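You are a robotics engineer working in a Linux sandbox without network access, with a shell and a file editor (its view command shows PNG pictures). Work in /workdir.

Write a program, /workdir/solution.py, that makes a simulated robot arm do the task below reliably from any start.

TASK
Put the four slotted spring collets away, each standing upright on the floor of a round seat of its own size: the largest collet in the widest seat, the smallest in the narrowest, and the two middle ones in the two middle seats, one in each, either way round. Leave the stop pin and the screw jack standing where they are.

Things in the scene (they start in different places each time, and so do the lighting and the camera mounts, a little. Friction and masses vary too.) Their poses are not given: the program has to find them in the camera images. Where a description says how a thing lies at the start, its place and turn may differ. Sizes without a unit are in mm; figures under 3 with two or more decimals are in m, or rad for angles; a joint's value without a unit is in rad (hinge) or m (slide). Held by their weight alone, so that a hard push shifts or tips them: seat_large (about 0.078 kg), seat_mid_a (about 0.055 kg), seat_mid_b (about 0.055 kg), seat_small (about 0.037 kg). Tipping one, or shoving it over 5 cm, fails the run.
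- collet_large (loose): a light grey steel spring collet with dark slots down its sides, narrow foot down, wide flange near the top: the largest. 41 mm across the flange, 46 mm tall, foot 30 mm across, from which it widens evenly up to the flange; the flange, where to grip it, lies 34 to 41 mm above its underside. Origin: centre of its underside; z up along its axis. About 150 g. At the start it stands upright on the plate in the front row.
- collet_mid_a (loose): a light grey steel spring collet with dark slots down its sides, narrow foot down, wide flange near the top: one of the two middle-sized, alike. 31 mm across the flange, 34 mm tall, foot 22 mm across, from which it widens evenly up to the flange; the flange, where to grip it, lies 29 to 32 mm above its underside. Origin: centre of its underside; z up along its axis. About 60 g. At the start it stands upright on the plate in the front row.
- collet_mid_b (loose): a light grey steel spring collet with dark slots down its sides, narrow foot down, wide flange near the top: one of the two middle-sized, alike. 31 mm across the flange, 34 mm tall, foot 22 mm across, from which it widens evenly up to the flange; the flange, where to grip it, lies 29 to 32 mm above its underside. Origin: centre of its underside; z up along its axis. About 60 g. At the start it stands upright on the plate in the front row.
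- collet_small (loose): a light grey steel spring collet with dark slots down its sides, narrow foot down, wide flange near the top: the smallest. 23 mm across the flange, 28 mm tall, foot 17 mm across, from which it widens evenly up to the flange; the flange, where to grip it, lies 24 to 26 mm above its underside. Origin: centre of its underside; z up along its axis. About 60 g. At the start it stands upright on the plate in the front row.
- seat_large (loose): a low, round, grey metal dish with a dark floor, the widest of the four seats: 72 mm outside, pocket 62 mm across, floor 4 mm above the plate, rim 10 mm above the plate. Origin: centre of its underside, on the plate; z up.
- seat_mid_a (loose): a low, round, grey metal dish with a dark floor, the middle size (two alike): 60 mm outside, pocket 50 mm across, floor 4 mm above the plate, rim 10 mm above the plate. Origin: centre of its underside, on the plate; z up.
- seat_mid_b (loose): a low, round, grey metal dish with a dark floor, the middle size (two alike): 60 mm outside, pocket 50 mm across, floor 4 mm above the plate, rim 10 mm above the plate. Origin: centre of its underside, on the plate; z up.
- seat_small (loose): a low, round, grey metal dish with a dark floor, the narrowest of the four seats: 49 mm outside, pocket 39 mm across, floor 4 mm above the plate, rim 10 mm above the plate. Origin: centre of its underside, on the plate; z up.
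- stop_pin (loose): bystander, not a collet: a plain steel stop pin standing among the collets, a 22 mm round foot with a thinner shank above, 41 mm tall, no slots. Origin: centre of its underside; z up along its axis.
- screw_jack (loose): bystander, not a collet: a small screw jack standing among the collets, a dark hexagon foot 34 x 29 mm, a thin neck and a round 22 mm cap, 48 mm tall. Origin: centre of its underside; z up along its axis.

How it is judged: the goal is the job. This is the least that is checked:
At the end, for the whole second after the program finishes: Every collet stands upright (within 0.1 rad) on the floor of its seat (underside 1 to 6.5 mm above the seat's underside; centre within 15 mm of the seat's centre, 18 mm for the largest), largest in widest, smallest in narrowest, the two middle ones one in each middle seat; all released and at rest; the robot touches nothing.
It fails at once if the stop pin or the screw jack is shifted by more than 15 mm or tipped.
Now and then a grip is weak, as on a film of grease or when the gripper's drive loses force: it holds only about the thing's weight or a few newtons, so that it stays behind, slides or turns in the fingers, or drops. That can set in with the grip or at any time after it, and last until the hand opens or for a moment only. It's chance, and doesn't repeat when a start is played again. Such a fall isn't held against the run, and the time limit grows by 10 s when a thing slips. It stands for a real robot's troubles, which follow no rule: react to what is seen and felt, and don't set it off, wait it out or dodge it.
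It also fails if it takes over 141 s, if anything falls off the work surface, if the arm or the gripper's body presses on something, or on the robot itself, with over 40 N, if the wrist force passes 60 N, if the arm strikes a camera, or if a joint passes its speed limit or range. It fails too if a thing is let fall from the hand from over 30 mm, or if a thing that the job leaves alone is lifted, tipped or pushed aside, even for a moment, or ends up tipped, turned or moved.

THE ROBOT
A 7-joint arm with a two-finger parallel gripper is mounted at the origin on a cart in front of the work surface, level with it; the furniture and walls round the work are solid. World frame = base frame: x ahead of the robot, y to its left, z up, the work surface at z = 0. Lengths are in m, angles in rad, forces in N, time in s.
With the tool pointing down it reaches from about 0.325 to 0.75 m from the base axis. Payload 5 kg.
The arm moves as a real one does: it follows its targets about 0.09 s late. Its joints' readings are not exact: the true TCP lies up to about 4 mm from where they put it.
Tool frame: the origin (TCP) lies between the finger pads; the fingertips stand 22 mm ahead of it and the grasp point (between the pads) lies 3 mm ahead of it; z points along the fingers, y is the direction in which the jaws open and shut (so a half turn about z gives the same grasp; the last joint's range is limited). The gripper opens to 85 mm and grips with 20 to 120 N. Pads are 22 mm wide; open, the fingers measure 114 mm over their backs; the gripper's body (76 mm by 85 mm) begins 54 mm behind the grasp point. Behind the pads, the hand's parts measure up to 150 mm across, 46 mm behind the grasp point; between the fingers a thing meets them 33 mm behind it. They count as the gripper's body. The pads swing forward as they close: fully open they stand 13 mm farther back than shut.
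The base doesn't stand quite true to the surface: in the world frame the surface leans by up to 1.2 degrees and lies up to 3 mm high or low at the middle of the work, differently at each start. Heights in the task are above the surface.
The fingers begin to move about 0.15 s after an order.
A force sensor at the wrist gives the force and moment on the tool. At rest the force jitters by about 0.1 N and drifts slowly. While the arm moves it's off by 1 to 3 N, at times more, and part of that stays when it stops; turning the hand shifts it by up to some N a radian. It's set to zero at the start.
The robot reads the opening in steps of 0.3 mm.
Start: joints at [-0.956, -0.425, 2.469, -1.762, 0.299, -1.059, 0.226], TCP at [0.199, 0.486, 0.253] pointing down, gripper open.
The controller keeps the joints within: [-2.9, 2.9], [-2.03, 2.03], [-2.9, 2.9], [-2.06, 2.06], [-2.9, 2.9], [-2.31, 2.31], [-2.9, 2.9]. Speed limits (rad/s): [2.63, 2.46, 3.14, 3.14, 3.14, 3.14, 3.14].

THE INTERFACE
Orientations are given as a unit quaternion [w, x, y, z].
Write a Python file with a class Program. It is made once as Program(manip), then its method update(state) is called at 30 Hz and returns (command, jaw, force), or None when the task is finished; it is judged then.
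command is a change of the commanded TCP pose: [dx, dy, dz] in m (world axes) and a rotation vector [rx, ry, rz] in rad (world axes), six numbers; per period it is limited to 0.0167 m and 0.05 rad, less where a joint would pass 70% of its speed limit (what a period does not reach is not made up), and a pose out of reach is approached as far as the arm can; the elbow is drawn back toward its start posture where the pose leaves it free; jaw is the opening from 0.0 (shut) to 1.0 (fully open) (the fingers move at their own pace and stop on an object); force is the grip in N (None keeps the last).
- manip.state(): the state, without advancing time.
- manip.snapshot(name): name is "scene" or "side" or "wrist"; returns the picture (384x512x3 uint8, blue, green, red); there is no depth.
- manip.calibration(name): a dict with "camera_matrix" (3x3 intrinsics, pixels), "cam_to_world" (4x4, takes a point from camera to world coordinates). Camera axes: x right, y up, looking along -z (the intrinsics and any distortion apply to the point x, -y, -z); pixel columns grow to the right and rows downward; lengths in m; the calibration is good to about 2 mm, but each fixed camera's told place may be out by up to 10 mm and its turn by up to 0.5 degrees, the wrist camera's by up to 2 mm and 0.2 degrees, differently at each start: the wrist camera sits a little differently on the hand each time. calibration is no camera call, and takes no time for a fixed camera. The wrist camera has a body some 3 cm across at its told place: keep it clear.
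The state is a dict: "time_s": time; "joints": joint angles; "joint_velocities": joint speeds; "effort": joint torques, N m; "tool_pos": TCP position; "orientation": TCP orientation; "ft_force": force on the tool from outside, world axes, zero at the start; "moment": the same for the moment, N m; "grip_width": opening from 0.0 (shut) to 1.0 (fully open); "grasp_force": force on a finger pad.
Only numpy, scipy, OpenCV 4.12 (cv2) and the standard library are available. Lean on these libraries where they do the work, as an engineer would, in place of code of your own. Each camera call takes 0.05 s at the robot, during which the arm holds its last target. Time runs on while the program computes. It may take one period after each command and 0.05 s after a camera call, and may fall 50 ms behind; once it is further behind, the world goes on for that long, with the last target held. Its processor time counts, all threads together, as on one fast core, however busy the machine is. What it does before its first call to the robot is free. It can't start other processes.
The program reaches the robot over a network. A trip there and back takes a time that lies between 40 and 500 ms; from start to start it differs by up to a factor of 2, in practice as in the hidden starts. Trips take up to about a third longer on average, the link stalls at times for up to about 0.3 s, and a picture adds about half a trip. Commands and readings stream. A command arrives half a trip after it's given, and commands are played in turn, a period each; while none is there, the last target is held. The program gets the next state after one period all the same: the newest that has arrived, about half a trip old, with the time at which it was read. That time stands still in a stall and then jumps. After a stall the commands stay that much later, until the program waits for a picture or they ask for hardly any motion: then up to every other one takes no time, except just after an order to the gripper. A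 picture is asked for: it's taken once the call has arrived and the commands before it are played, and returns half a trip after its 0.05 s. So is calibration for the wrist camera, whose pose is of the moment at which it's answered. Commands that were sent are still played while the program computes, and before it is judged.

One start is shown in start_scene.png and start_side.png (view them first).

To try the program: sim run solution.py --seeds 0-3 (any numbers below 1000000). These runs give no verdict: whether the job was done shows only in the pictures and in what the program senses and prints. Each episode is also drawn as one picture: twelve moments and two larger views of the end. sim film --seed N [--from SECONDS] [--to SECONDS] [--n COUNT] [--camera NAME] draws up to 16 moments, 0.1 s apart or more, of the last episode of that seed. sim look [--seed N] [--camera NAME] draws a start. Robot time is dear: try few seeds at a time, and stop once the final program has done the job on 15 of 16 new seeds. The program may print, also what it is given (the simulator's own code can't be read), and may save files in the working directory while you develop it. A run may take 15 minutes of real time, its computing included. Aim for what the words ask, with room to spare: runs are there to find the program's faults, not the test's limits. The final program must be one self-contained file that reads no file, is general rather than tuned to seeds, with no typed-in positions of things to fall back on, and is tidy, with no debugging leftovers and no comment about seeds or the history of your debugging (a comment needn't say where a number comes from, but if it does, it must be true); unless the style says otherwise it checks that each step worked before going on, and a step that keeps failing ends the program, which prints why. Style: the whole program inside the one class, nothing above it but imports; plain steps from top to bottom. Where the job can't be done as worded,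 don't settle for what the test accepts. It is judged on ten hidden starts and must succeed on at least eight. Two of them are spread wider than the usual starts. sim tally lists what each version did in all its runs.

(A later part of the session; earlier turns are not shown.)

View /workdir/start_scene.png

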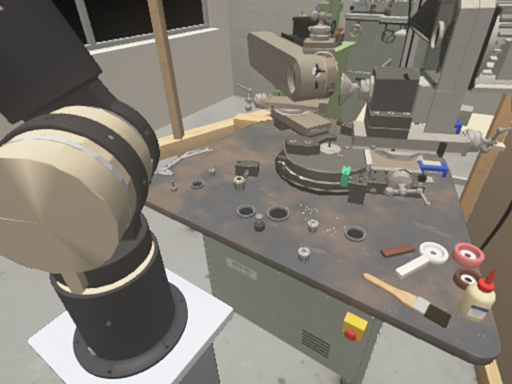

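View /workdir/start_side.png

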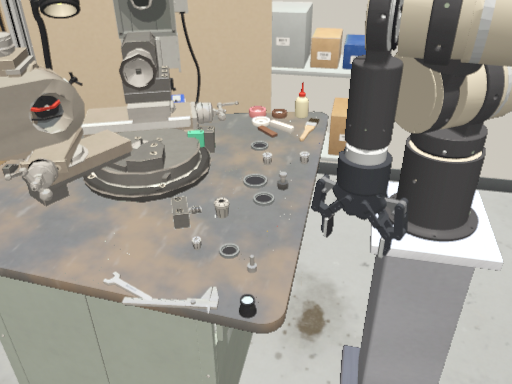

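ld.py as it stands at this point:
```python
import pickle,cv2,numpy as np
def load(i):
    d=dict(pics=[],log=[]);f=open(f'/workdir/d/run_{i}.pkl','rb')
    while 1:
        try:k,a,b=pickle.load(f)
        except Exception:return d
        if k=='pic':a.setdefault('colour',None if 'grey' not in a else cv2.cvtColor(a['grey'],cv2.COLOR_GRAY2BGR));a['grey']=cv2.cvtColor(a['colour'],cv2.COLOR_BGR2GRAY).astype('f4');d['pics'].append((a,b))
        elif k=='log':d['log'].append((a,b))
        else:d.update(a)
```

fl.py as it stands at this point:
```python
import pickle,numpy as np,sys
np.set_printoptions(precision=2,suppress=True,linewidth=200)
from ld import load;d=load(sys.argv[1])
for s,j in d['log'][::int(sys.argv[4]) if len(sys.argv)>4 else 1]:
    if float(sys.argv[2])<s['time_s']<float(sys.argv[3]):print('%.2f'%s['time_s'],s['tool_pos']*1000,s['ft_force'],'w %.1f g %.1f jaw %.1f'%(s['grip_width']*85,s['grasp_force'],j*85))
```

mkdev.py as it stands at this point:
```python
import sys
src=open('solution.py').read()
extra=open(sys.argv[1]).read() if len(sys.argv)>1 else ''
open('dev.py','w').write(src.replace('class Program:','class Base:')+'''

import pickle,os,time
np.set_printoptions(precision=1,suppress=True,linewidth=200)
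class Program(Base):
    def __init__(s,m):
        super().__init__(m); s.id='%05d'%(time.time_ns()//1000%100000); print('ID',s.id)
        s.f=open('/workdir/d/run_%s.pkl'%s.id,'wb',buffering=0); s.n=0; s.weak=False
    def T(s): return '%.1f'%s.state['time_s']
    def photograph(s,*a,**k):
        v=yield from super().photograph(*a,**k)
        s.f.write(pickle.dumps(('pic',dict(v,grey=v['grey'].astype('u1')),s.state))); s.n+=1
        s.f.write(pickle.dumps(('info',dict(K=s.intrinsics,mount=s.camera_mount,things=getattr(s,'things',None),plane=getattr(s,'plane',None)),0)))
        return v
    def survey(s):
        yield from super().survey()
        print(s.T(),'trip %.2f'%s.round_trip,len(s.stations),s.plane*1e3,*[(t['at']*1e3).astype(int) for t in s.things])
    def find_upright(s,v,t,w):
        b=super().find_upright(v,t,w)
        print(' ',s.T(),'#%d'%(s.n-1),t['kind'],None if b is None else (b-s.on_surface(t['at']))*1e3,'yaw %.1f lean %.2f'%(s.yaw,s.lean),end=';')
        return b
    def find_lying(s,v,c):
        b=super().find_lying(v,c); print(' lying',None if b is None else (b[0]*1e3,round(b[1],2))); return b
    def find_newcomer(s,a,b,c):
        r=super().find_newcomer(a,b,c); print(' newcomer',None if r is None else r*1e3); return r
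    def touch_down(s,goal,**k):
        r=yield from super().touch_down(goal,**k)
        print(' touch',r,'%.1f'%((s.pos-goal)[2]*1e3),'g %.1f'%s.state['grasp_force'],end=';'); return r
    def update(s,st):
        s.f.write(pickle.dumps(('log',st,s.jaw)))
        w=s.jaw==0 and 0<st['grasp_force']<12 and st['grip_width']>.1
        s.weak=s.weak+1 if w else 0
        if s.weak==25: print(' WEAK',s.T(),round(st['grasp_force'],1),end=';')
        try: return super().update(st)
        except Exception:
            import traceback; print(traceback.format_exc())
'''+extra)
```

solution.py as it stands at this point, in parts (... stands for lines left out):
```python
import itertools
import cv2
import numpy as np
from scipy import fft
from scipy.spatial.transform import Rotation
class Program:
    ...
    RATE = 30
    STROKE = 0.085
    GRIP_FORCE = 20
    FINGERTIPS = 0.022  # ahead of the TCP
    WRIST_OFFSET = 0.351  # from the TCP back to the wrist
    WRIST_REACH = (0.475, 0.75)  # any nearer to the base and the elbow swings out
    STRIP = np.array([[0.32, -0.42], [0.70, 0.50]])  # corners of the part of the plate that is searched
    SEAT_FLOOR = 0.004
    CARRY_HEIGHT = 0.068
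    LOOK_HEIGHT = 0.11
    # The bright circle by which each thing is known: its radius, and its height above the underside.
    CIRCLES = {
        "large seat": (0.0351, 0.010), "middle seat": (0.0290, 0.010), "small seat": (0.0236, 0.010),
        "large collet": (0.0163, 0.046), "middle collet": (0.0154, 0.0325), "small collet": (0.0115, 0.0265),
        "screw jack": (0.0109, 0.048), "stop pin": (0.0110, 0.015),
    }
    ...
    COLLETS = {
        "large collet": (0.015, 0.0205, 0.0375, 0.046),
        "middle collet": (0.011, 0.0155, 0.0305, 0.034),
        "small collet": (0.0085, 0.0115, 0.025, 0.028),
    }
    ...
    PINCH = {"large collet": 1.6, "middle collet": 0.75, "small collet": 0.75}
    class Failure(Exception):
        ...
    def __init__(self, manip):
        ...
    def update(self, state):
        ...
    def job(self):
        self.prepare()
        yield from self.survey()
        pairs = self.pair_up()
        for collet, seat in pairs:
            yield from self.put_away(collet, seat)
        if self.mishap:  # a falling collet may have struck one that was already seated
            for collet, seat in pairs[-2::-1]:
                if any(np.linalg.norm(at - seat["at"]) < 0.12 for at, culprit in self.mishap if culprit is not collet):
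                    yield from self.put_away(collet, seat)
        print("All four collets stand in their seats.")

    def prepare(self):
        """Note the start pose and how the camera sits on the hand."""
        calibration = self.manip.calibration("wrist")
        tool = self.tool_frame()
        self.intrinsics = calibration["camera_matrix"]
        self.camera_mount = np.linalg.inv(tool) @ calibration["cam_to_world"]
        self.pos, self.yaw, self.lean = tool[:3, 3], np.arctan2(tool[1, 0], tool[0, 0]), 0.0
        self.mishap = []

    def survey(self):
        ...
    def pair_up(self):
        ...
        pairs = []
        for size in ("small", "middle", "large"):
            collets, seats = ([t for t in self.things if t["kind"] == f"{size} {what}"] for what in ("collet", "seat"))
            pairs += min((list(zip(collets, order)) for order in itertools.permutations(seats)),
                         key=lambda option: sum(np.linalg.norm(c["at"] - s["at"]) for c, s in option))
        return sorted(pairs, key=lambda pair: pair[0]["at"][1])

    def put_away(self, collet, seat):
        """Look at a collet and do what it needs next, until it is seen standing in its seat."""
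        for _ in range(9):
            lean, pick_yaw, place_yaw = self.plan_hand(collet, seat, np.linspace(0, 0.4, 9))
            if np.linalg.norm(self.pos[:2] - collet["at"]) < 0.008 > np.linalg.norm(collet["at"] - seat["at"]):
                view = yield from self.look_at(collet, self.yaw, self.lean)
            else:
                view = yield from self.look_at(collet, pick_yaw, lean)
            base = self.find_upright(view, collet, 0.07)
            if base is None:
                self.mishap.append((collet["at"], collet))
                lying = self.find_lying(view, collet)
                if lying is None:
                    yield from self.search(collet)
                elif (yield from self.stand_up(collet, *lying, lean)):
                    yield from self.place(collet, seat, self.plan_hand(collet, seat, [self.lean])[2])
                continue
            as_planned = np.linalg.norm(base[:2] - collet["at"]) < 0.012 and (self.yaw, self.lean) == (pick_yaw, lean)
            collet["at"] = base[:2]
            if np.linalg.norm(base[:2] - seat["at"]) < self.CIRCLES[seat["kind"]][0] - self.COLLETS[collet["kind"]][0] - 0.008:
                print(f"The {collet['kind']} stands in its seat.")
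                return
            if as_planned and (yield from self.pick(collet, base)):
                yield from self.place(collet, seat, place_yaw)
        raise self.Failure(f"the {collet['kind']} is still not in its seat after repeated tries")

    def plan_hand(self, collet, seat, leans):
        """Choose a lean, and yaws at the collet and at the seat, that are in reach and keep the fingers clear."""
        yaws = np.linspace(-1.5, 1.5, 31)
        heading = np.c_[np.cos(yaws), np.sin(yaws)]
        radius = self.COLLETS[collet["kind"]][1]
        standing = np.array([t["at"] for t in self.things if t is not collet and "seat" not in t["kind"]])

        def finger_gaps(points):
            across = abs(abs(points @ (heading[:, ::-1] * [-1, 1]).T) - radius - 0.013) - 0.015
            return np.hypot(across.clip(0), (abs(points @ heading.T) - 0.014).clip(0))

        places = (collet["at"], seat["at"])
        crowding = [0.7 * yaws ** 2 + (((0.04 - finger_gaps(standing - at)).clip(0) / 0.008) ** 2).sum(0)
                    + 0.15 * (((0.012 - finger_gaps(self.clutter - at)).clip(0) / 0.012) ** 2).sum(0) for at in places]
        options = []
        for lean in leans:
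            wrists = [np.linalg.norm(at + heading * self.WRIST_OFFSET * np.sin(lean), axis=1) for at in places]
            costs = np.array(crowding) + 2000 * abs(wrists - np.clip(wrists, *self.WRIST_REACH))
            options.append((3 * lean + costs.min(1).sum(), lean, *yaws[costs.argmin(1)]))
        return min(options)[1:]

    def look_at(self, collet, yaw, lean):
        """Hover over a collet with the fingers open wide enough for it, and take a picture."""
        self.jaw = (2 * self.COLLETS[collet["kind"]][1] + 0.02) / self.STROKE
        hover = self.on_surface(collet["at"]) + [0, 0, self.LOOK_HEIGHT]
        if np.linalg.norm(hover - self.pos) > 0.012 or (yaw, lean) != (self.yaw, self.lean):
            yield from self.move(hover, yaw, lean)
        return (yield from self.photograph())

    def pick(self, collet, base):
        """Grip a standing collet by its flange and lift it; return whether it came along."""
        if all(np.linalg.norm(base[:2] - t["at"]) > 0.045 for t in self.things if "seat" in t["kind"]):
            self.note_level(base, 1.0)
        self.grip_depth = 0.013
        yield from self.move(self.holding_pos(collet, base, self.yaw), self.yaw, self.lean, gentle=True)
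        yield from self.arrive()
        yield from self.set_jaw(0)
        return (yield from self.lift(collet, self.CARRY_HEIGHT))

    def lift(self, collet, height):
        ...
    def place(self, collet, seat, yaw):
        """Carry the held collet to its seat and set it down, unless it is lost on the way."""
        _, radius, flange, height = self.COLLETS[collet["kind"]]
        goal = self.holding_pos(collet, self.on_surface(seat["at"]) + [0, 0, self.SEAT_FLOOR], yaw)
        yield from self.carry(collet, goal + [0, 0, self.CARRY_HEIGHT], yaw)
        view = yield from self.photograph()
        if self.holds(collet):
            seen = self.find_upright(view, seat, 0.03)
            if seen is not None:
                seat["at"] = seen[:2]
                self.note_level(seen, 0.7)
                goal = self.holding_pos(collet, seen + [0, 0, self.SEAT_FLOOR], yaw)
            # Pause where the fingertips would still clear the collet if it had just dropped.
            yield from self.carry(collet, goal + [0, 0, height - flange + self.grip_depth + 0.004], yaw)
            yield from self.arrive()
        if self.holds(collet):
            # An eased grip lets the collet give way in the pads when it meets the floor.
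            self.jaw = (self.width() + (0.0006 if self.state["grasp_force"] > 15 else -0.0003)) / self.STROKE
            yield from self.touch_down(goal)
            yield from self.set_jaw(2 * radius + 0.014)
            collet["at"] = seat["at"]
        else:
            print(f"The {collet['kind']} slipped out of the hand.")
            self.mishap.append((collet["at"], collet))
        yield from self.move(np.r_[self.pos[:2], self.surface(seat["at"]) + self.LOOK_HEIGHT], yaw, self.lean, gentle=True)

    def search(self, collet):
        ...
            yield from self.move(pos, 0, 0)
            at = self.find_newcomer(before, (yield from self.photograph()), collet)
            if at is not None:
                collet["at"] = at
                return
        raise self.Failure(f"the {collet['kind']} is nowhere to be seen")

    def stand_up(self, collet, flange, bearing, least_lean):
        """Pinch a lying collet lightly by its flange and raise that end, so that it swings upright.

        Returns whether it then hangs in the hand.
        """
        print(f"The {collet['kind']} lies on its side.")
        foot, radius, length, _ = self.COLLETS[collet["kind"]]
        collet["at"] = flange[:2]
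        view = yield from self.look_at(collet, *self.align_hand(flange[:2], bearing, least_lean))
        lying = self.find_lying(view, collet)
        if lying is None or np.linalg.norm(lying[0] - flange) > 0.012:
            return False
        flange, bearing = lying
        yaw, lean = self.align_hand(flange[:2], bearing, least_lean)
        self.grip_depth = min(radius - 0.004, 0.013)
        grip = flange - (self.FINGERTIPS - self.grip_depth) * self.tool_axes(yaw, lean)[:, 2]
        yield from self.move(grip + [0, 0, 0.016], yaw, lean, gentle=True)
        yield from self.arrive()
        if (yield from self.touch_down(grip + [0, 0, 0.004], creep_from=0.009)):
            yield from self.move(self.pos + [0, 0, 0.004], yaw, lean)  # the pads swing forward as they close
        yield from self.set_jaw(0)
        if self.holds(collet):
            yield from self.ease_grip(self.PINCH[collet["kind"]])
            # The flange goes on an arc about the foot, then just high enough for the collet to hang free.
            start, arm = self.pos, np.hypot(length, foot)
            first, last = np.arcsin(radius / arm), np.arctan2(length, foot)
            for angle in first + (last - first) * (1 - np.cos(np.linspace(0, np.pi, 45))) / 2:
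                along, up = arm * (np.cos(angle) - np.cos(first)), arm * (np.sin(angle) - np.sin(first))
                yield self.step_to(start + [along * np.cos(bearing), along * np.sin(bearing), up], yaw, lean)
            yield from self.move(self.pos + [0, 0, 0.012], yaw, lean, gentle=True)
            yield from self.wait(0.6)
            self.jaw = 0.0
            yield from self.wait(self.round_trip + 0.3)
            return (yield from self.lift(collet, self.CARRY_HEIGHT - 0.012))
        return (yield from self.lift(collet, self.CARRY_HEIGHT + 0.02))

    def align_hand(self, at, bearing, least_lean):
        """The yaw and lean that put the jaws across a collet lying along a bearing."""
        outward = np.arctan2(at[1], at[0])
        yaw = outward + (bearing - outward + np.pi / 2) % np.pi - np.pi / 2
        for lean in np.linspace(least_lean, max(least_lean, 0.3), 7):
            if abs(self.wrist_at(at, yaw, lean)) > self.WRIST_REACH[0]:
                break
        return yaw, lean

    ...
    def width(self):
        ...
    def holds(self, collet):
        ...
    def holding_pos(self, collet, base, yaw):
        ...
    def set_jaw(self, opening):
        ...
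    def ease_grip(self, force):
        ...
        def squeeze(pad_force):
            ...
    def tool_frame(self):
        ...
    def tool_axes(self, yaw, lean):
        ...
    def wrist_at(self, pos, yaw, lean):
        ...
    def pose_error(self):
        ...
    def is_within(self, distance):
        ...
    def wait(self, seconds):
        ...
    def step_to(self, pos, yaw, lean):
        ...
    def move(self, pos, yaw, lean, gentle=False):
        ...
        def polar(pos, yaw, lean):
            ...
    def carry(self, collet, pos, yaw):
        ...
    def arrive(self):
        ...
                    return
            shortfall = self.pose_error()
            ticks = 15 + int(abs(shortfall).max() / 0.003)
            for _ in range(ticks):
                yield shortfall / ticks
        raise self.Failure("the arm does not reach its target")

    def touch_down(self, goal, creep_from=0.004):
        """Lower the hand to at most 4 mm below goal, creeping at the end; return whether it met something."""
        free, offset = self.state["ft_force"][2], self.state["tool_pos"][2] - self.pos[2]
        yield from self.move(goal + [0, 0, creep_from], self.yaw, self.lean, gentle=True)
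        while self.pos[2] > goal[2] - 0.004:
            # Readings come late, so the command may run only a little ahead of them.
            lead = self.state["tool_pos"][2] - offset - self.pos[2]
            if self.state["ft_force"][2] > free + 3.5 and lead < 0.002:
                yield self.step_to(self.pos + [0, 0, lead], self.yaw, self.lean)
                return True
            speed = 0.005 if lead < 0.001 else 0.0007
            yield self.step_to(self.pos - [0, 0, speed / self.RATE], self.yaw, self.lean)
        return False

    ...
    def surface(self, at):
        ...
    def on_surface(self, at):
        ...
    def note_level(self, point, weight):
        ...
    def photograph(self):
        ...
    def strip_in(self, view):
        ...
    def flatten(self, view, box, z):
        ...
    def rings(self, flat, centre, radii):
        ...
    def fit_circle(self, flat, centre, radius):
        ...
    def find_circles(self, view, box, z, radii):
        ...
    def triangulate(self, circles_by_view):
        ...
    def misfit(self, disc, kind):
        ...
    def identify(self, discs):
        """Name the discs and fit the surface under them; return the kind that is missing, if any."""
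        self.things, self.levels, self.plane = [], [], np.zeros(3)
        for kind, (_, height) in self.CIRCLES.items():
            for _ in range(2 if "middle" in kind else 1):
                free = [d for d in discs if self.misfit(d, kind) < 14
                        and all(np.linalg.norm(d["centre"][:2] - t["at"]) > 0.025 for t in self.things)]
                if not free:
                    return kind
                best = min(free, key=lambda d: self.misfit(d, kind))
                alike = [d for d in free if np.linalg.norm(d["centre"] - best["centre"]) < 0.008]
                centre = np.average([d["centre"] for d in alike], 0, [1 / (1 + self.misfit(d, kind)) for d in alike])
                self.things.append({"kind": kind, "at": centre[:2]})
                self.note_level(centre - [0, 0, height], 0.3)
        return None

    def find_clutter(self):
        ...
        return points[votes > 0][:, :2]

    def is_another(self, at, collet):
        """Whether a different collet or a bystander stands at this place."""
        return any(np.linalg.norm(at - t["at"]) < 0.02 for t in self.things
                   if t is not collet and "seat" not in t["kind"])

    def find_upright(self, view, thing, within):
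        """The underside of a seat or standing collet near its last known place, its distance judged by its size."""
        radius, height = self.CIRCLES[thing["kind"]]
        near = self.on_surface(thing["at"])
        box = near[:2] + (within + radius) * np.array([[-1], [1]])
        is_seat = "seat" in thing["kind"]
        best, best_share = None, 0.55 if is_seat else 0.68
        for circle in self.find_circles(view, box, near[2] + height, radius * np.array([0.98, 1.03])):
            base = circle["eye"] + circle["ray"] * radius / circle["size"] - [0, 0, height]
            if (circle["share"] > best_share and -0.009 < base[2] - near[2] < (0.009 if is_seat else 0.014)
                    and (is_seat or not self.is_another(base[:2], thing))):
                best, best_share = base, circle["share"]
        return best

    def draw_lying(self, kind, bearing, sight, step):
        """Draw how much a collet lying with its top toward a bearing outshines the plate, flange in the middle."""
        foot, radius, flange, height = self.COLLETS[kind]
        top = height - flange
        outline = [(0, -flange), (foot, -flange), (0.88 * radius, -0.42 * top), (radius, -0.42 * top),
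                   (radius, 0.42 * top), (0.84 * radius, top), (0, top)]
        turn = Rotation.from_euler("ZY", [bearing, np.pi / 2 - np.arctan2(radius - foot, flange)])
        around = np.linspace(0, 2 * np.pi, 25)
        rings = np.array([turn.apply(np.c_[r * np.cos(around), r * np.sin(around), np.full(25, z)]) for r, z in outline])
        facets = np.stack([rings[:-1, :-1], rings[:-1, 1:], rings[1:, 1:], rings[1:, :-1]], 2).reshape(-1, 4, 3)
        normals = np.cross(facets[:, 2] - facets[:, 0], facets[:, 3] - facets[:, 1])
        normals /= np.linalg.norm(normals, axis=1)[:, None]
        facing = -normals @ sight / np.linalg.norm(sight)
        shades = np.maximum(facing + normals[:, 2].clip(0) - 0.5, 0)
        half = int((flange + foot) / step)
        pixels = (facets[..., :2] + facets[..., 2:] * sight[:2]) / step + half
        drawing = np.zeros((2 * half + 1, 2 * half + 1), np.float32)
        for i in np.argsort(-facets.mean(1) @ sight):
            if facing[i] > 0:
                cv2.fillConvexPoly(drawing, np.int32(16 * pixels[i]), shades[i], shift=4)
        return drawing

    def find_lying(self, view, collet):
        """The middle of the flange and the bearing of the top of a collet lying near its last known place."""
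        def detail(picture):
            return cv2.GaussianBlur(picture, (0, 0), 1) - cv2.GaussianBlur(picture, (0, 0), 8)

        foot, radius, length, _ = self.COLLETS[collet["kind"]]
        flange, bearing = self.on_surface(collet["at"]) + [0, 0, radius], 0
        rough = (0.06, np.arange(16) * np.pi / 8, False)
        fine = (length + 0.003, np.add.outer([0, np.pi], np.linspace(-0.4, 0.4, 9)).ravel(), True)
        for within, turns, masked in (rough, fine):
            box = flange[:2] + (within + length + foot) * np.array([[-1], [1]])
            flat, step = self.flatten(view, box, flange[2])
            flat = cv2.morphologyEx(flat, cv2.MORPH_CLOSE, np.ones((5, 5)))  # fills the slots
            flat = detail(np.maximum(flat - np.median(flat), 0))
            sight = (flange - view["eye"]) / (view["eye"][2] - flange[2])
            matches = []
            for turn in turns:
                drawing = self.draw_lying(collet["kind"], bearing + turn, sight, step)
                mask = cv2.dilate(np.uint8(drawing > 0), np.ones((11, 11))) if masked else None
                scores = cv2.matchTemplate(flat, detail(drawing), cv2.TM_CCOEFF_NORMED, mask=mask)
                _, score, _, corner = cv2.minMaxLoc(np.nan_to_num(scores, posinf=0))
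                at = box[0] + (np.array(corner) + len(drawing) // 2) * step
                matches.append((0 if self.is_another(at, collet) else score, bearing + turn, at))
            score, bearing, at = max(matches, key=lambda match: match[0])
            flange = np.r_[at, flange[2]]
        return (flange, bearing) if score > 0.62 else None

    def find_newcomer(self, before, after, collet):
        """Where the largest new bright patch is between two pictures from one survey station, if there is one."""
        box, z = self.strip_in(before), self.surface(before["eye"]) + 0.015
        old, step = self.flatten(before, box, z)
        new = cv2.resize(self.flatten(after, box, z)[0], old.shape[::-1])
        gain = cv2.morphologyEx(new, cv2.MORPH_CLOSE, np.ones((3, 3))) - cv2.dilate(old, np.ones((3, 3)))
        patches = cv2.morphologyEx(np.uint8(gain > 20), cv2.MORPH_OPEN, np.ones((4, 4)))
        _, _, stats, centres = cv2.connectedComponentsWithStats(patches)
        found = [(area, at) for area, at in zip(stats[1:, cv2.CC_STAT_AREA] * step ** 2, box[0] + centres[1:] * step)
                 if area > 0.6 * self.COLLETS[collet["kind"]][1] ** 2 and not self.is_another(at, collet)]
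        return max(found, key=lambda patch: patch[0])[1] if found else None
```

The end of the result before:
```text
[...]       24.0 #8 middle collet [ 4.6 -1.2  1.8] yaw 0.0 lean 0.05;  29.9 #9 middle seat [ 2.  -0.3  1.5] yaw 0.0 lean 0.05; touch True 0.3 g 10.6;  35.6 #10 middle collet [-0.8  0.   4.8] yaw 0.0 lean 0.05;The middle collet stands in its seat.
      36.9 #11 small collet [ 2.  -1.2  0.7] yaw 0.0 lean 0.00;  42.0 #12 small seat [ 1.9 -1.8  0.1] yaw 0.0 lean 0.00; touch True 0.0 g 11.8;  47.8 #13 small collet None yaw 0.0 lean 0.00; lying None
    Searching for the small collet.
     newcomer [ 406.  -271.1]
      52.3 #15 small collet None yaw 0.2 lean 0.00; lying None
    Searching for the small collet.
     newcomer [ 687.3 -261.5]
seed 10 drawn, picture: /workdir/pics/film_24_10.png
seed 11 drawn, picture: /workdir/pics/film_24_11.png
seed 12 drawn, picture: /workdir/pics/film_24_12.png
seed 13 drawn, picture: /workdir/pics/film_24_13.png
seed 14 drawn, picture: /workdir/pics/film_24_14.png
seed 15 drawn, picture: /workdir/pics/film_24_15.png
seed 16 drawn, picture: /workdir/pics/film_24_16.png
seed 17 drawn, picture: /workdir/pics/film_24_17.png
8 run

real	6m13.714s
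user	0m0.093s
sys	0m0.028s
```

```bash
cd /workdir; cat > t6.py <<'E'
from ld import *
from solution import Program
np.set_printoptions(precision=3,suppress=True,linewidth=200)
rows=[]
for i,ks in (('27704',(16,18)),('99070',(13,)),('09019',(13,)),('26919',(13,))):
    d=load(i);P=Program(None);P.intrinsics=d['K'];P.plane=d['plane']
    seat=[t for t in d['things'] if t['kind']=='small seat'][0]
    for k in ks:
        v=d['pics'][k][0];near=P.on_surface(seat['at']);r,h=P.CIRCLES['small collet']
        box=near[:2]+np.array([[-.03],[.03]])
        print(i,[(round(c['share'],2),((c['eye']+c['ray']*r/c['size']-[0,0,h]-near)*1e3).round(1)) for c in P.find_circles(v,box,near[2]+h,[r*.98,r*1.03])])
        rows.append(cv2.resize(P.flatten(v,box,near[2]+h)[0],(380,380),interpolation=cv2.INTER_CUBIC))
cv2.imwrite('z.png',np.hstack(rows).clip(0,255).astype('u1'))
E
python3 t6.py
```

View /workdir/z.png

```text
27704 [(np.float64(0.6), array([-3.4,  1.7, -4.7]))]
27704 [(np.float64(0.57), array([-4.5,  0. , -5.5]))]
99070 [(np.float64(0.66), array([0.4, 1.7, 5. ])), (np.float64(0.6), array([ 3.9,  0.8, 14.3]))]
09019 [(np.float64(0.65), array([-4.5,  1.8, -7.9])), (np.float64(0.65), array([0.2, 0.5, 6.2]))]
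26919 [(np.float64(0.85), array([-0.3,  1. ,  6.1]))]
```

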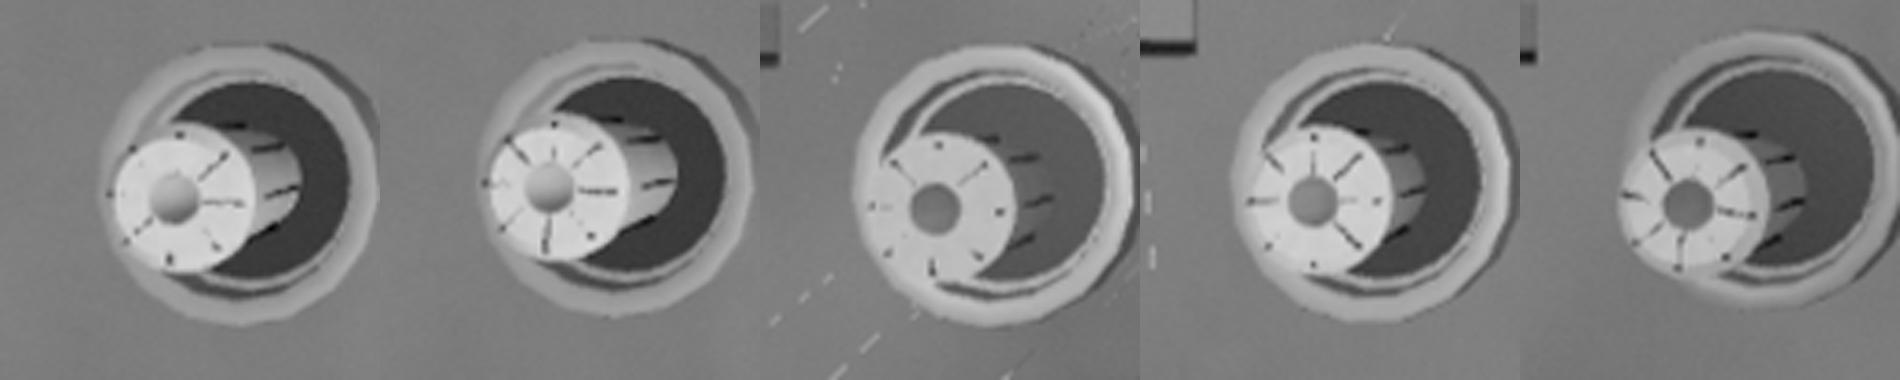

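```bash
cd /workdir; python3 - <<'E'
s=open('solution.py').read()
def between(a,b,new):
    global s
    i=s.index(a);j=s.index(b,i);s=s[:i]+new+s[j:]
def rep(a,b):
    global s
    assert s.count(a)==1,(a,s.count(a));s=s.replace(a,b)
between("        if self.mishap:  #",'        print("All four','''        for collet, seat in pairs[-2::-1]:  # a falling collet may have struck one that was already seated
            if any(culprit is not collet and np.linalg.norm(at - seat["at"]) < 0.12 for culprit, at in self.falls):
                yield from self.locate(collet)
                yield from self.put_away(collet, seat)
''')
rep("self.mishap = []","self.falls = []")
between("    def put_away(","    def plan_hand(",'''    def put_away(self, collet, seat):
        """Move a collet to its seat and look at the result, until it is seen standing there."""
        for tries in itertools.count():
            if self.is_seated(collet, seat):
                print(f"The {collet['kind']} stands in its seat.")
                return
            if tries == 6:
                raise self.Failure(f"the {collet['kind']} is still not in its seat after {tries} tries")
            lean, pick_yaw, _ = self.plan_hand(collet, seat, np.linspace(0, 0.4, 9))
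            if collet["lying"] is None:
                held = yield from self.pick(collet, pick_yaw, lean)
            else:
                held = yield from self.stand_up(collet, lean)
            if held:
                yield from self.place(collet, seat, self.plan_hand(collet, seat, [self.lean])[2])
            yield from self.locate(collet)

    def is_seated(self, collet, seat):
        play = self.CIRCLES[seat["kind"]][0] - self.COLLETS[collet["kind"]][0] - 0.008
        return collet["standing"] is not None and np.linalg.norm(collet["at"] - seat["at"]) < play

    def locate(self, collet):
        """Look down on a collet to see where it is and whether it stands or lies."""
        for _ in range(4):
            # Back off toward the base as far as the reach allows, to bring the camera over the collet.
            heading = np.array([np.cos(self.yaw), np.sin(self.yaw)])
            for back in np.linspace(0.06, -0.06, 13):
                if abs(self.wrist_at(collet["at"] - back * heading, self.yaw, self.lean)) > 0.445:
                    break
            yield from self.move(np.r_[collet["at"] - back * heading, 0.19], self.yaw, self.lean)
            view = yield from self.photograph()
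            collet["standing"], collet["lying"] = self.find_upright(view, collet, 0.08, 0.65), None
            if collet["standing"] is not None:
                collet["at"] = collet["standing"][:2]
                return
            collet["lying"] = self.find_lying(view, collet)
            if collet["lying"] is not None:
                collet["at"] = collet["lying"][0][:2]
                self.falls.append((collet, collet["at"]))
                return
            yield from self.search(collet)
        raise self.Failure(f"cannot make out how the {collet['kind']} lies")

''')
between("        radius = self.COLLETS[collet[\"kind\"]][1]\n        standing","        options = []",'''        places = (collet["at"], seat["at"])
        crowding = []
        for at in places:
            to_neighbours, to_clutter = self.finger_gaps(collet, at, yaws)
            crowding.append(0.7 * yaws ** 2 + (((0.04 - to_neighbours).clip(0) / 0.008) ** 2).sum(0)
                            + 0.15 * (((0.012 - to_clutter).clip(0) / 0.012) ** 2).sum(0))
''')
rep("    def look_at(",'''    def finger_gaps(self, collet, at, yaws):
        """Distances from fingers opened round a collet at a place to its neighbours' axes and to the clutter."""
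        neighbours = np.array([t["at"] for t in self.things if t is not collet and "seat" not in t["kind"]])
        gaps = []
        for points in (neighbours - at, self.clutter - at):
            along = abs(points @ [np.cos(yaws), np.sin(yaws)]) - 0.014
            across = abs(abs(points @ [-np.sin(yaws), np.cos(yaws)]) - self.COLLETS[collet["kind"]][1] - 0.013) - 0.015
            gaps.append(np.hypot(along.clip(0), across.clip(0)))
        return gaps

    def look_at(''')
between("        hover = self.on_surface","        return (yield from self.photograph())",'''        yield from self.move(self.on_surface(collet["at"]) + [0, 0, self.LOOK_HEIGHT], yaw, lean)
''')
between("    def pick(","        self.grip_depth = 0.013",'''    def pick(self, collet, yaw, lean):
        """Grip a standing collet by its flange and lift it; return whether it came along."""
        base = self.find_upright((yield from self.look_at(collet, yaw, lean)), collet, 0.015, 0.65)
        if base is None:
            base = collet["standing"]
            if base is None:
                return False
        elif all(np.linalg.norm(base[:2] - t["at"]) > 0.045 for t in self.things if "seat" in t["kind"]):
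            self.note_level(base, 1.0)
''')
rep("self.move(self.holding_pos(collet, base, self.yaw), self.yaw, self.lean, gentle=True)","self.move(self.holding_pos(collet, base, yaw), yaw, lean, gentle=True)")
rep("self.find_upright(view, seat, 0.03)","self.find_upright(view, seat, 0.03, 0.55)")
rep('''                goal = self.holding_pos(collet, seen + [0, 0, self.SEAT_FLOOR], yaw)
''','''                goal = self.holding_pos(collet, (seen + self.on_surface(seen[:2])) / 2 + [0, 0, self.SEAT_FLOOR], yaw)
''')
rep('''self.mishap.append((collet["at"], collet))
        yield from self.move(np.r_[self.pos[:2], self.surface(seat["at"]) + self.LOOK_HEIGHT], yaw, self.lean, gentle=True)''','''self.falls.append((collet, collet["at"]))
        yield from self.move(goal + [0, 0, self.CARRY_HEIGHT], yaw, self.lean, gentle=True)''')
rep("def stand_up(self, collet, flange, bearing, least_lean):","def stand_up(self, collet, least_lean):")
rep('''        collet["at"] = flange[:2]
        view =''','''        flange, bearing = collet["lying"]
        view =''')
rep('''        self.grip_depth = min(radius''','''        to_neighbours, to_clutter = self.finger_gaps(collet, flange[:2], yaw)
        if to_neighbours.min() < 0.012 or np.sum(to_clutter == 0) > 20:
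            raise self.Failure(f"the {collet['kind']} lies where the fingers have no room")
        self.grip_depth = min(radius''')
rep("self.touch_down(grip + [0, 0, 0.004], creep_from=0.009)","self.touch_down(grip, 0.012, 0)")
rep("yield from self.touch_down(goal)","yield from self.touch_down(goal, 0.003, 0.0055)")
rep('''goal, creep_from=0.004):
        """Lower the hand to at most 4 mm below goal, creeping at the end; return whether it met something."""''','''goal, above, below):
        """Lower the hand, creeping from a little above goal to a little below; return whether it met something."""''')
rep("goal + [0, 0, creep_from]","goal + [0, 0, above]");rep("goal[2] - 0.004:","goal[2] - below:")
rep("grip + [0, 0, 0.016]","grip + [0, 0, 0.02]")
rep('{"kind": kind, "at": centre[:2]}','{"kind": kind, "at": centre[:2], "standing": None, "lying": None}')
rep("def find_upright(self, view, thing, within):","def find_upright(self, view, thing, within, least_share):")
rep("None, 0.55 if is_seat else 0.68","None, least_share")
rep("return (flange, bearing) if score > 0.62 else None","return (flange, bearing) if score > 0.62 and flange[0] < self.MACHINERY else None")
rep("    SEAT_FLOOR","    MACHINERY = 0.66  # beyond this x there is no room for the hand\n    SEAT_FLOOR")
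rep('''        gain = cv2.morphologyEx(new, cv2.MORPH_CLOSE, np.ones((3, 3))) - cv2.dilate(old, np.ones((3, 3)))
''','''        old = np.maximum(cv2.dilate(old, np.ones((3, 3))), np.median(old))
        gain = cv2.morphologyEx(new, cv2.MORPH_CLOSE, np.ones((3, 3))) - old
''')
rep("** 2 and not self.is_another(at, collet)]","** 2 and at[0] < self.MACHINERY\n                 and not self.is_another(at, collet)]")
open('solution.py','w').write(s)
m=open('mkdev.py').read()
m=m.replace("find_upright(s,v,t,w)","find_upright(s,v,t,*w)").replace("find_upright(v,t,w)","find_upright(v,t,*w)").replace("touch_down(s,goal,**k)","touch_down(s,goal,*k)").replace("touch_down(goal,**k)","touch_down(goal,*k)")
open('mkdev.py','w').write(m)
E
cat > t7.py <<'E'
from ld import *
from solution import Program
np.set_printoptions(precision=3,suppress=True,linewidth=200)
d=load('20380');P=Program(None);P.intrinsics=d['K'];P.plane=d['plane'];P.things=d['things']
for k in ('large','small','middle'):
    c=[t for t in P.things if t['kind']==k+' collet'][0]
    print(k,[P.find_newcomer(d['pics'][i][0],d['pics'][29+i][0],c) for i in range(5)])
    print('  ',[P.find_lying(d['pics'][i][0],c) for i in (31,32,33)])
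E
python3 t7.py; python3 mkdev.py; sim run dev.py --seeds 11,15,17
```

```text
large [None, None, array([ 0.505, -0.213]), array([ 0.508, -0.206]), array([ 0.512, -0.196])]
   [(array([ 0.51 , -0.204,  0.013]), np.float64(0.9780972450961725)), (array([ 0.511, -0.203,  0.013]), np.float64(0.9780972450961725)), (array([ 0.512, -0.202,  0.013]), np.float64(0.9780972450961725))]
small [None, None, None, None, array([ 0.512, -0.196])]
   [(array([ 0.438, -0.164,  0.005]), np.float64(6.583185307179586)), (array([ 0.44 , -0.164,  0.005]), np.float64(6.57588438887831)), (array([ 0.441, -0.161,  0.005]), np.float64(0.39269908169872414))]
middle [None, array([0.443, 0.136]), array([0.441, 0.141]), array([0.438, 0.147]), array([ 0.512, -0.196])]
   [(array([0.447, 0.135, 0.015]), np.float64(5.597787143782138)), (array([0.448, 0.136, 0.015]), np.float64(5.597787143782138)), None]
seed 11: ran (59.93 s, 0.47 s of it while the program computed)
  peaks (forces smoothed over 0.04 s; joint_speed as a share of its limit): {'wrist_N': 22.24, 'joint_speed': 0.71}
  printed:
    ID 64607
    8.7 trip 0.27 5 [-3.9 -0.6  3. ] [457 294] [463 129] [ 481 -200] [440  -2] [401 204] [515 -65] [536 168] [561 300] [ 410 -162] [ 433 -336]
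      10.6 #5 middle collet [ 0.9 -1.9 -0.2] yaw 0.0 lean 0.00;  15.7 #6 middle seat [ 2.6 -1.9  2.4] yaw 0.0 lean 0.00; touch True -1.2 g 8.1;  21.5 #7 middle collet [1.7 0.8 8.5] yaw 0.0 lean 0.00;The middle collet stands in its seat.
      23.9 #8 middle collet [ 1.3 -0.8 -1.7] yaw 0.0 lean 0.00;  28.6 #9 middle seat [ 1.2 -2.5  0.5] yaw 0.0 lean 0.00; touch True -2.6 g 7.0;  34.6 #10 middle collet [0.3 0.8 4.6] yaw 0.0 lean 0.00;The middle collet stands in its seat.
      36.0 #11 large collet [ 0.4 -3.1 -2.1] yaw -0.3 lean 0.10;  41.0 #12 large seat [-1.3 -1.2 -1.2] yaw 0.0 lean 0.10; touch True 2.8 g 4.3;  45.7 #13 large collet [-1.6  1.1  6.3] yaw 0.0 lean 0.10;The large collet stands in its seat.
      47.9 #14 small collet [-0.7 -0.3  0.9] yaw 0.0 lean 0.10;  53.8 #15 small seat [ 1.  -2.8  1.4] yaw 0.0 lean 0.10; touch True 0.8 g 7.8;  58.6 #16 small collet [1.  0.4 4.2] yaw 0.0 lean 0.10;The small collet stands in its seat.
    All four collets stand in their seats.
seed 15: ran (65.83 s, 0.48 s of it while the program computed)
  peaks (forces smoothed over 0.04 s; joint_speed as a share of its limit): {'wrist_N': 23.77, 'joint_speed': 0.72}
  printed:
    ID 00371
    8.9 trip 0.30 5 [-2.3 -2.5 27.8] [489  56] [451 -51] [503 224] [ 551 -136] [548 292] [538 -20] [ 493 -194] [446 134] [419 184] [ 414 -204]
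      10.6 #5 middle collet [ 2.4 -2.6  2.1] yaw 0.0 lean 0.10;  15.9 #6 middle seat [ 2.9 -3.1  1.9] yaw 0.0 lean 0.10; touch True -2.3 g 7.4;  22.2 #7 middle collet [2.4 4.1 8.3] yaw 0.0 lean 0.10;The middle collet stands in its seat.
      23.7 #8 middle collet [ 0.9 -3.5 -1.2] yaw 0.0 lean 0.00;  29.4 #9 middle seat [ 1.3 -2.5 -0.2] yaw 0.0 lean 0.00; touch True -4.1 g 8.6;  36.4 #10 middle collet [-0.4  1.3  2.2] yaw 0.0 lean 0.00;The middle collet stands in its seat.
      38.0 #11 small collet [ 2.1 -4.9 -2.1] yaw -0.7 lean 0.05;  43.9 #12 small seat [ 3.  -1.8  3. ] yaw 0.0 lean 0.05; touch True -0.3 g 11.2;  50.1 #13 small collet [0.5 2.5 5. ] yaw 0.0 lean 0.05;The small collet stands in its seat.
      52.8 #14 large collet [ 0.3 -0.9 -1.9] yaw 0.1 lean 0.00;  58.4 #15 large seat [ 2.1 -3.2  0.4] yaw 0.0 lean 0.00; touch True -1.5 g 6.4;  64.5 #16 large collet [1.  5.  4.3] yaw 0.0 lean 0.00;The large collet stands in its seat.
    All four collets stand in their seats.
seed 17: ran (71.2 s, 0.47 s of it while the program computed)
  peaks (forces smoothed over 0.04 s; joint_speed as a share of its limit): {'wrist_N': 20.98, 'joint_speed': 0.37}
  printed:
    ID 95479
    9.2 trip 0.36 5 [ 1.1 -7.2 26.1] [ 538 -220] [583   0] [494 260] [550  81] [ 400 -290] [445  81] [ 422 -208] [517 -18] [461 140] [435 303]
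      11.0 #5 large collet [ 2.  -1.4  1.7] yaw 0.4 lean 0.00;The large collet did not come up with the hand.
      15.9 #6 large collet [-0.2 -0.5 -1.7] yaw 0.4 lean 0.00;  17.3 #7 large collet [ 0.4  0.8 -0.4] yaw 0.4 lean 0.00;  22.7 #8 large seat [3.3 0.2 2.3] yaw 0.0 lean 0.00; touch True -1.7 g 4.3;  28.9 #9 large collet [3.3 1.3 6.6] yaw 0.0 lean 0.00;The large collet stands in its seat.
      30.3 #10 middle collet [ 3.7 -1.7  1.2] yaw 0.0 lean 0.05;  36.1 #11 middle seat [ 2.2 -0.4  1.5] yaw 0.0 lean 0.05; touch True -0.2 g 10.9;  42.6 #12 middle collet [0.5 1.6 6.9] yaw 0.0 lean 0.05;The middle collet stands in its seat.
      43.9 #13 small collet [ 1.  -2.  -0.5] yaw 0.0 lean 0.00;  49.0 #14 small seat [ 1.8 -1.8  0.6] yaw 0.0 lean 0.00; touch True -1.2 g 7.8;  55.6 #15 small collet [0.  2.7 6. ] yaw 0.0 lean 0.00;The small collet stands in its seat.
      57.4 #16 middle collet [ 0.3 -2.2 -1.9] yaw 0.8 lean 0.10; WEAK 60.5 11.9;  63.0 #17 middle seat [-0.1 -1.6  0.1] yaw 0.0 lean 0.10; touch True -1.7 g 16.3;  69.8 #18 middle collet [-0.4  1.7  6.2] yaw 0.0 lean 0.10;The middle collet stands in its seat.
    All four collets stand in their seats.
seed 11 drawn, picture: /workdir/pics/film_27_11.png
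seed 15 drawn, picture: /workdir/pics/film_27_15.png
seed 17 drawn, picture: /workdir/pics/film_27_17.png
3 run
```

```bash
cd /workdir; python3 - <<'E'
from ld import *
np.set_printoptions(precision=2,suppress=True,linewidth=200)
for i in ('64607','00371'):
  d=load(i);print(i)
  for s,j in d['log'][::3]:
    if abs(s['joint_velocities']/[2.63,2.46,3.14,3.14,3.14,3.14,3.14]).max()>.42:print(round(s['time_s'],2),s['tool_pos']*1e3,s['joint_velocities'],s['joints'])
E
python3 fl.py 95479 12.3 14.6 3
```

```text
64607
33.92 [450.18 121.65 141.58] [ 0.95  0.34 -1.39 -0.1   0.46 -0.65 -0.61] [-1.81 -0.56  2.46 -2.05  0.53 -0.71  0.31]
34.02 [444.02 125.8  168.19] [ 1.03  0.05 -1.55 -0.    0.36 -0.64 -0.53] [-1.71 -0.54  2.31 -2.06  0.58 -0.78  0.25]
57.77 [431.4   -8.7  120.67] [ 0.86  0.1  -1.53 -0.08  0.93 -0.66 -1.17] [-2.16 -0.59  2.56 -2.06  0.54 -0.76  0.03]
57.87 [426.83  -7.26 146.8 ] [ 1.19 -0.3  -2.2   0.    0.84 -0.9  -1.13] [-2.05 -0.6   2.35 -2.06  0.65 -0.84 -0.1 ]
00371
21.52 [427.12 -55.05 162.89] [ 1.06  0.28 -1.74 -0.12  0.83 -0.63 -1.13] [-2.17 -0.5   2.43 -2.06  0.49 -0.85 -0.06]
21.62 [422.73 -52.24 184.92] [ 0.89 -0.38 -1.59  0.    0.5  -0.49 -0.75] [-2.06 -0.51  2.24 -2.06  0.57 -0.91 -0.16]
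63.81 [459.98  53.89 161.41] [ 1.24  0.05 -2.09 -0.07  1.37 -0.68 -1.5 ] [-1.93 -0.5   2.42 -2.06  0.52 -0.75  0.15]
63.91 [453.5   56.94 182.11] [ 0.97 -0.66 -1.79  0.    0.86 -0.63 -1.06] [-1.82 -0.54  2.2  -2.06  0.64 -0.83  0.02]
12.31 [ 401.64 -292.14   41.66] [ 0.63  0.24 -0.14] w 61.1 g 0.0 jaw 61.0
12.41 [ 403.68 -291.67   43.79] [-0.02 -0.37  0.06] w 61.1 g 0.0 jaw 61.0
12.51 [ 404.35 -291.57   44.52] [0.16 0.05 0.02] w 61.1 g 0.0 jaw 61.0
12.61 [ 403.85 -291.76   43.97] [-0.3  -0.04  0.11] w 61.1 g 0.0 jaw 61.0
12.71 [ 402.95 -291.97   43.05] [ 0.34 -0.3   0.21] w 61.1 g 0.0 jaw 61.0
12.81 [ 402.42 -292.11   42.51] [ 0.24 -0.    0.28] w 61.1 g 0.0 jaw 61.0
12.91 [ 402.36 -292.13   42.44] [0.34 0.03 0.06] w 61.1 g 0.0 jaw 0.0
13.01 [ 402.36 -292.13   42.44] [ 0.19  0.02 -0.07] w 61.1 g 0.0 jaw 0.0
13.11 [ 402.36 -292.13   42.44] [ 0.15 -0.11 -0.1 ] w 61.1 g 0.0 jaw 0.0
13.21 [ 402.36 -292.13   42.44] [ 0.16 -0.09 -0.34] w 56.5 g 0.0 jaw 0.0
13.31 [ 402.38 -292.15   42.44] [ 1.1  -3.14  1.77] w 41.7 g 1.2 jaw 0.0
13.41 [ 402.42 -292.3    42.54] [-0.66  2.18 12.1 ] w 39.5 g 18.6 jaw 0.0
13.51 [ 402.43 -292.33   42.54] [ 0.66 -0.57 -1.16] w 39.5 g 21.2 jaw 0.0
13.61 [ 402.41 -292.33   42.53] [ 0.16 -0.07  0.08] w 40.1 g 8.5 jaw 0.0
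13.71 [ 402.41 -292.33   42.53] [-0.03  0.01 -0.18] w 40.1 g 6.7 jaw 0.0
13.81 [ 402.41 -292.33   42.53] [-0.09 -0.07 -0.42] w 40.1 g 6.6 jaw 0.0
13.91 [ 402.4  -292.62   42.91] [ 0.24 -0.18 -0.77] w 40.1 g 5.4 jaw 0.0
14.01 [ 401.73 -293.06   45.93] [-0.04  0.33 -1.42] w 40.1 g 3.0 jaw 0.0
14.11 [ 401.28 -293.3    53.05] [ 0.08 -0.47 -0.86] w 39.8 g 6.4 jaw 0.0
14.21 [ 402.01 -292.87   64.04] [-0.19  0.23 -0.51] w 30.9 g 0.0 jaw 0.0
14.31 [ 403.3  -292.14   77.08] [-0.1   0.91 -0.43] w 14.8 g 0.0 jaw 0.0
14.41 [ 404.21 -291.62   89.86] [-0.47  0.68  0.42] w 0.6 g 0.0 jaw 0.0
14.51 [ 404.32 -291.39  100.31] [ 0.78 -0.26 -0.1 ] w 0.0 g 0.0 jaw 0.0
```

```bash
cd /workdir; cat > ed.py <<'E'
s=open('solution.py').read()
def between(a,b,new):
    global s
    i=s.index(a);j=s.index(b,i);s=s[:i]+new+s[j:]
def rep(a,b):
    global s
    assert s.count(a)==1,(a,s.count(a));s=s.replace(a,b)
def save(): open('solution.py','w').write(s)
E
python3 - <<'E'
from ed import *
rep("> 0.445:","> self.WRIST_REACH[0]:");rep("heading, 0.19]","heading, 0.21]")
between("        play = ","    def locate",'''        """One that fell into its seat does not count: it may be leaning on the rim."""
        return (collet["set down"] and collet["standing"] is not None
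                and np.linalg.norm(collet["at"] - seat["at"]) < 0.007)

''')
rep('"standing": None, "lying": None}','"standing": None, "lying": None,\n                                    "set down": False}')
rep('''            collet["at"] = seat["at"]
''','''            collet["at"], collet["set down"] = seat["at"], True
''')
rep('''            lean, pick_yaw, _ =''','''            collet["set down"] = False
            lean, pick_yaw, _ =''')
rep("def locate(self, collet):","def locate(self, collet, seat):")
rep("""                yield from self.locate(collet)
                yield""","""                yield from self.locate(collet, seat)
                yield""")
rep("self.locate(collet)\n","self.locate(collet, seat)\n")
rep('self.find_upright(view, collet, 0.08, 0.65), None','self.find_upright(view, collet, 0.08), None')
rep('''                collet["at"] = collet["standing"][:2]
''','''                collet["at"] = collet["standing"][:2]
                seen = self.find_upright(view, seat, 0.02) if collet["set down"] else None
                if seen is not None:
                    seat["at"] = seen[:2]
''')
rep("collet, 0.015, 0.65)","collet, 0.015)");rep("seat, 0.03, 0.55)","seat, 0.03)");rep("within, least_share):","within):")
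between("        best, best_share","    def draw_lying",'''        found = []
        for circle in self.find_circles(view, box, near[2] + height, radius * np.array([0.98, 1.03])):
            base = circle["eye"] + circle["ray"] * radius / circle["size"] - [0, 0, height]
            if is_seat:
                fits = abs(base[2] - near[2]) < 0.012
            else:
                fits = (-0.009 < base[2] - near[2] < 0.015 and circle["share"] > 0.6 and circle["bore"] < 0.9
                        and not self.is_another(base[:2], thing))
            if fits:
                found.append((circle["share"] - 4 * np.linalg.norm(base - near), base))
        return max(found, key=lambda match: match[0])[1] if found else None

''')
save()
E
cat > x3.py <<'E'
    done=[]
    def place(s,c,seat,yaw):
        if id(c) in s.done or len(s.done)>=2:
            yield from super().place(c,seat,yaw); return
        s.done.append(id(c))
        if len(s.done)==1:   # topple in its seat
            p=s.holding_pos(c,s.on_surface(seat['at'])+[0,0,.008],yaw); keep=seat['at']; yaw=0.5
        else:  # topple at a free place some way off
            G=np.array([[x,y] for x in np.arange(.46,.56,.01) for y in np.arange(-.25,.3,.01)])
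            O=np.array([t['at'] for t in s.things]); d=np.linalg.norm(G[:,None]-O,axis=2).min(1)*(np.linalg.norm(G-c['at'],axis=1)>.16)
            p=s.holding_pos(c,s.on_surface(G[d.argmax()]),yaw); keep=c['at']; yaw=-0.9; print('DUMP',G[d.argmax()]*1e3)
        sign=1
        yield from s.move(p+[0,0,.07],yaw,s.lean)
        l=s.lean; yield from s.move(p+[0,0,.07],yaw,l+0.7)
        yield from s.move(p+[0,0,.004],yaw,l+0.7,gentle=True)
        yield from s.set_jaw(0.06)
        yield from s.move(p+[0,0,.07],yaw,l+0.7)
        yield from s.move(p+[0,0,.07],0,l); c['at']=keep
E
python3 mkdev.py x3.py; sim run dev.py --seeds 12,16,10,13
```

```text
seed 12: ran (51.96 s, 4.03 s of it while the program computed)
  peaks (forces smoothed over 0.04 s; joint_speed as a share of its limit): {'wrist_N': 11.35, 'joint_speed': 0.46}
  printed:
    ID 80213
    9.1 trip 0.33 5 [1.3 2.5 6.3] [ 457 -250] [454  30] [572 -17] [446 322] [527 183] [490 -33] [ 455 -162] [ 552 -162] [429 185] [399 280]
      10.9 #5 small collet [ 1.  -1.3  2. ] yaw 0.0 lean 0.00;  24.1 #6 small collet None yaw 0.0 lean 0.00; lying (array([461.1, 334.8,  14.4]), np.float64(0.59))
    The small collet lies on its side.
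     lying (array([436.2, 315.1,  14.6]), np.float64(3.63))
      27.6 #8 small collet None yaw 0.6 lean 0.00; lying (array([469.4, 419.6,  14.6]), np.float64(4.91))
    The small collet lies on its side.
     lying None
      31.8 #10 small collet None yaw 1.8 lean 0.00; lying None
    Searching for the small collet.
     newcomer [449.2 327.3]
      36.8 #12 small collet None yaw 0.0 lean 0.00; lying (array([462.4, 332.2,  14.5]), np.float64(0.49))
    The small collet lies on its side.
     lying (array([436.4, 314.6,  14.6]), np.float64(3.63))
      40.0 #14 small collet None yaw 0.5 lean 0.00; lying (array([465.2, 333.1,  14.6]), np.float64(0.39))
    The small collet lies on its side.
     lying (array([436.2, 313.9,  14.6]), np.float64(3.63))
      43.5 #16 small collet None yaw 0.4 lean 0.00; lying None
    Searching for the small collet.
     newcomer [449.3 325.8]
      46.8 #18 small collet None yaw 0.0 lean 0.00; lying (array([462.5, 331.6,  14.5]), np.float64(0.49))
    The small collet lies on its side.
     lying (array([436.5, 314.8,  14.6]), np.float64(3.63))
      50.3 #20 small collet None yaw 0.5 lean 0.00; lying (array([464.8, 334.8,  14.6]), np.float64(0.39))
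    Stopped: the small collet is still not in its seat after 6 tries.
seed 16: ran (45.49 s, 4.82 s of it while the program computed)
  peaks (forces smoothed over 0.04 s; joint_speed as a share of its limit): {'wrist_N': 9.45, 'joint_speed': 0.37}
  printed:
    ID 95652
    9.6 trip 0.44 5 [ 3.3 -3.8  9.7] [586 377] [580  85] [534 -26] [ 533 -221] [424 258] [525 278] [ 466 -156] [433 101] [ 406 -239] [ 464 -289]
      11.5 #5 middle collet [ 2.1 -2.   2.6] yaw 0.0 lean 0.00;  23.6 #6 middle collet None yaw 0.0 lean 0.00; lying (array([553.7, -23.6,  19.4]), np.float64(0.29))
    The middle collet lies on its side.
     lying (array([519.4, -41.3,  19.4]), np.float64(3.53))
      27.5 #8 middle collet None yaw 0.3 lean 0.00; lying (array([554. , -24.1,  19.4]), np.float64(0.29))
    The middle collet lies on its side.
     lying (array([519.3, -40.4,  19.4]), np.float64(3.53))
      31.3 #10 middle collet None yaw 0.3 lean 0.00; lying (array([553.4, -24.8,  19.4]), np.float64(0.29))
    The middle collet lies on its side.
     lying (array([519.4, -40.3,  19.4]), np.float64(3.53))
      35.4 #12 middle collet None yaw 0.3 lean 0.00; lying (array([553.7, -24.5,  19.4]), np.float64(0.29))
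    The middle collet lies on its side.
     lying (array([519.3, -40.4,  19.4]), np.float64(3.53))
      39.9 #14 middle collet None yaw 0.3 lean 0.00; lying (array([552.2, -27.8,  19.4]), np.float64(0.29))
    The middle collet lies on its side.
     lying (array([518.9, -38.8,  19.3]), np.float64(3.43))
      43.7 #16 middle collet None yaw 0.3 lean 0.00; lying (array([554.3, -23.9,  19.3]), np.float64(0.29))
    Stopped: the middle collet is still not in its seat after 6 tries.
seed 10: stopped at 16.19 s: the arm or the gripper's body pressed on something with over 40 N (arm wrist1 on grinding_unit_c37) (16.19 s, 0.43 s of it while the program computed)
  peaks (forces smoothed over 0.04 s; joint_speed as a share of its limit): {'wrist_N': 13.81, 'joint_speed': 0.4}
  printed:
    ID 30205
    8.8 trip 0.29 5 [ -1.  -17.1  21.2] [ 559 -307] [ 543 -143] [550  99] [494 328] [ 437 -226] [579 271] [549  14] [445 120] [ 408 -139] [435 -13]
      10.6 #5 large collet [ 1.9 -2.2  2.5] yaw 0.3 lean 0.00;
seed 13: ran (57.57 s, 6.24 s of it while the program computed)
  peaks (forces smoothed over 0.04 s; joint_speed as a share of its limit): {'wrist_N': 18.68, 'joint_speed': 0.44}
  printed:
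    ID 53653
    8.6 trip 0.26 5 [  0.1 -12.7  14.8] [565 239] [541 -11] [ 552 -143] [551 107] [456 -42] [ 416 -148] [423 312] [526 301] [ 425 -265] [400 -67]
      10.5 #5 middle collet [ 1.2 -3.3  2.7] yaw -0.4 lean 0.10;  23.3 #6 middle collet None yaw 0.0 lean 0.10; lying (array([ 566.9, -130.5,   13.6]), np.float64(0.59))
    The middle collet lies on its side.
     lying (array([ 538.2, -148.3,   13.5]), np.float64(3.63))
      26.8 #8 middle collet None yaw 0.6 lean 0.00; lying None
    Searching for the middle collet.
     newcomer [ 555.  -137.2]
      29.8 #10 middle collet None yaw 0.0 lean 0.00; lying (array([ 566.8, -131. ,   13.7]), np.float64(0.59))
    The middle collet lies on its side.
     lying (array([ 538.1, -148.8,   13.5]), np.float64(3.63))
      33.3 #12 middle collet None yaw 0.6 lean 0.00; lying None
    Searching for the middle collet.
     newcomer [ 555.  -137.1]
      36.3 #14 middle collet None yaw 0.0 lean 0.00; lying (array([ 566.9, -130.9,   13.7]), np.float64(0.59))
    The middle collet lies on its side.
     lying (array([ 538.2, -148.7,   13.5]), np.float64(3.63))
      40.0 #16 middle collet None yaw 0.6 lean 0.00; lying None
    Searching for the middle collet.
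     newcomer [ 555.  -137.1]
      43.0 #18 middle collet None yaw 0.0 lean 0.00; lying (array([ 566.8, -130.8,   13.7]), np.float64(0.59))
    The middle collet lies on its side.
     lying (array([ 538.1, -148.6,   13.5]), np.float64(3.63))
      46.4 #20 middle collet None yaw 0.6 lean 0.00; lying None
    Searching for the middle collet.
     newcomer [ 555.3 -137.2]
      49.3 #22 middle collet None yaw 0.0 lean 0.00; lying (array([ 567.1, -131. ,   13.7]), np.float64(0.59))
    The middle collet lies on its side.
     lying (array([ 537.7, -148.8,   13.5]), np.float64(3.63))
      52.9 #24 middle collet None yaw 0.6 lean 0.00; lying None
    Searching for the middle collet.
     newcomer [ 555.3 -137.2]
      55.8 #26 middle collet None yaw 0.0 lean 0.00; lying (array([ 567.1, -131. ,   13.7]), np.float64(0.59))
    Stopped: the middle collet is still not in its seat after 6 tries.
seed 10 drawn, picture: /workdir/pics/film_31_10.png
seed 12 drawn, picture: /workdir/pics/film_31_12.png
seed 13 drawn, picture: /workdir/pics/film_31_13.png
seed 16 drawn, picture: /workdir/pics/film_31_16.png
4 run
```

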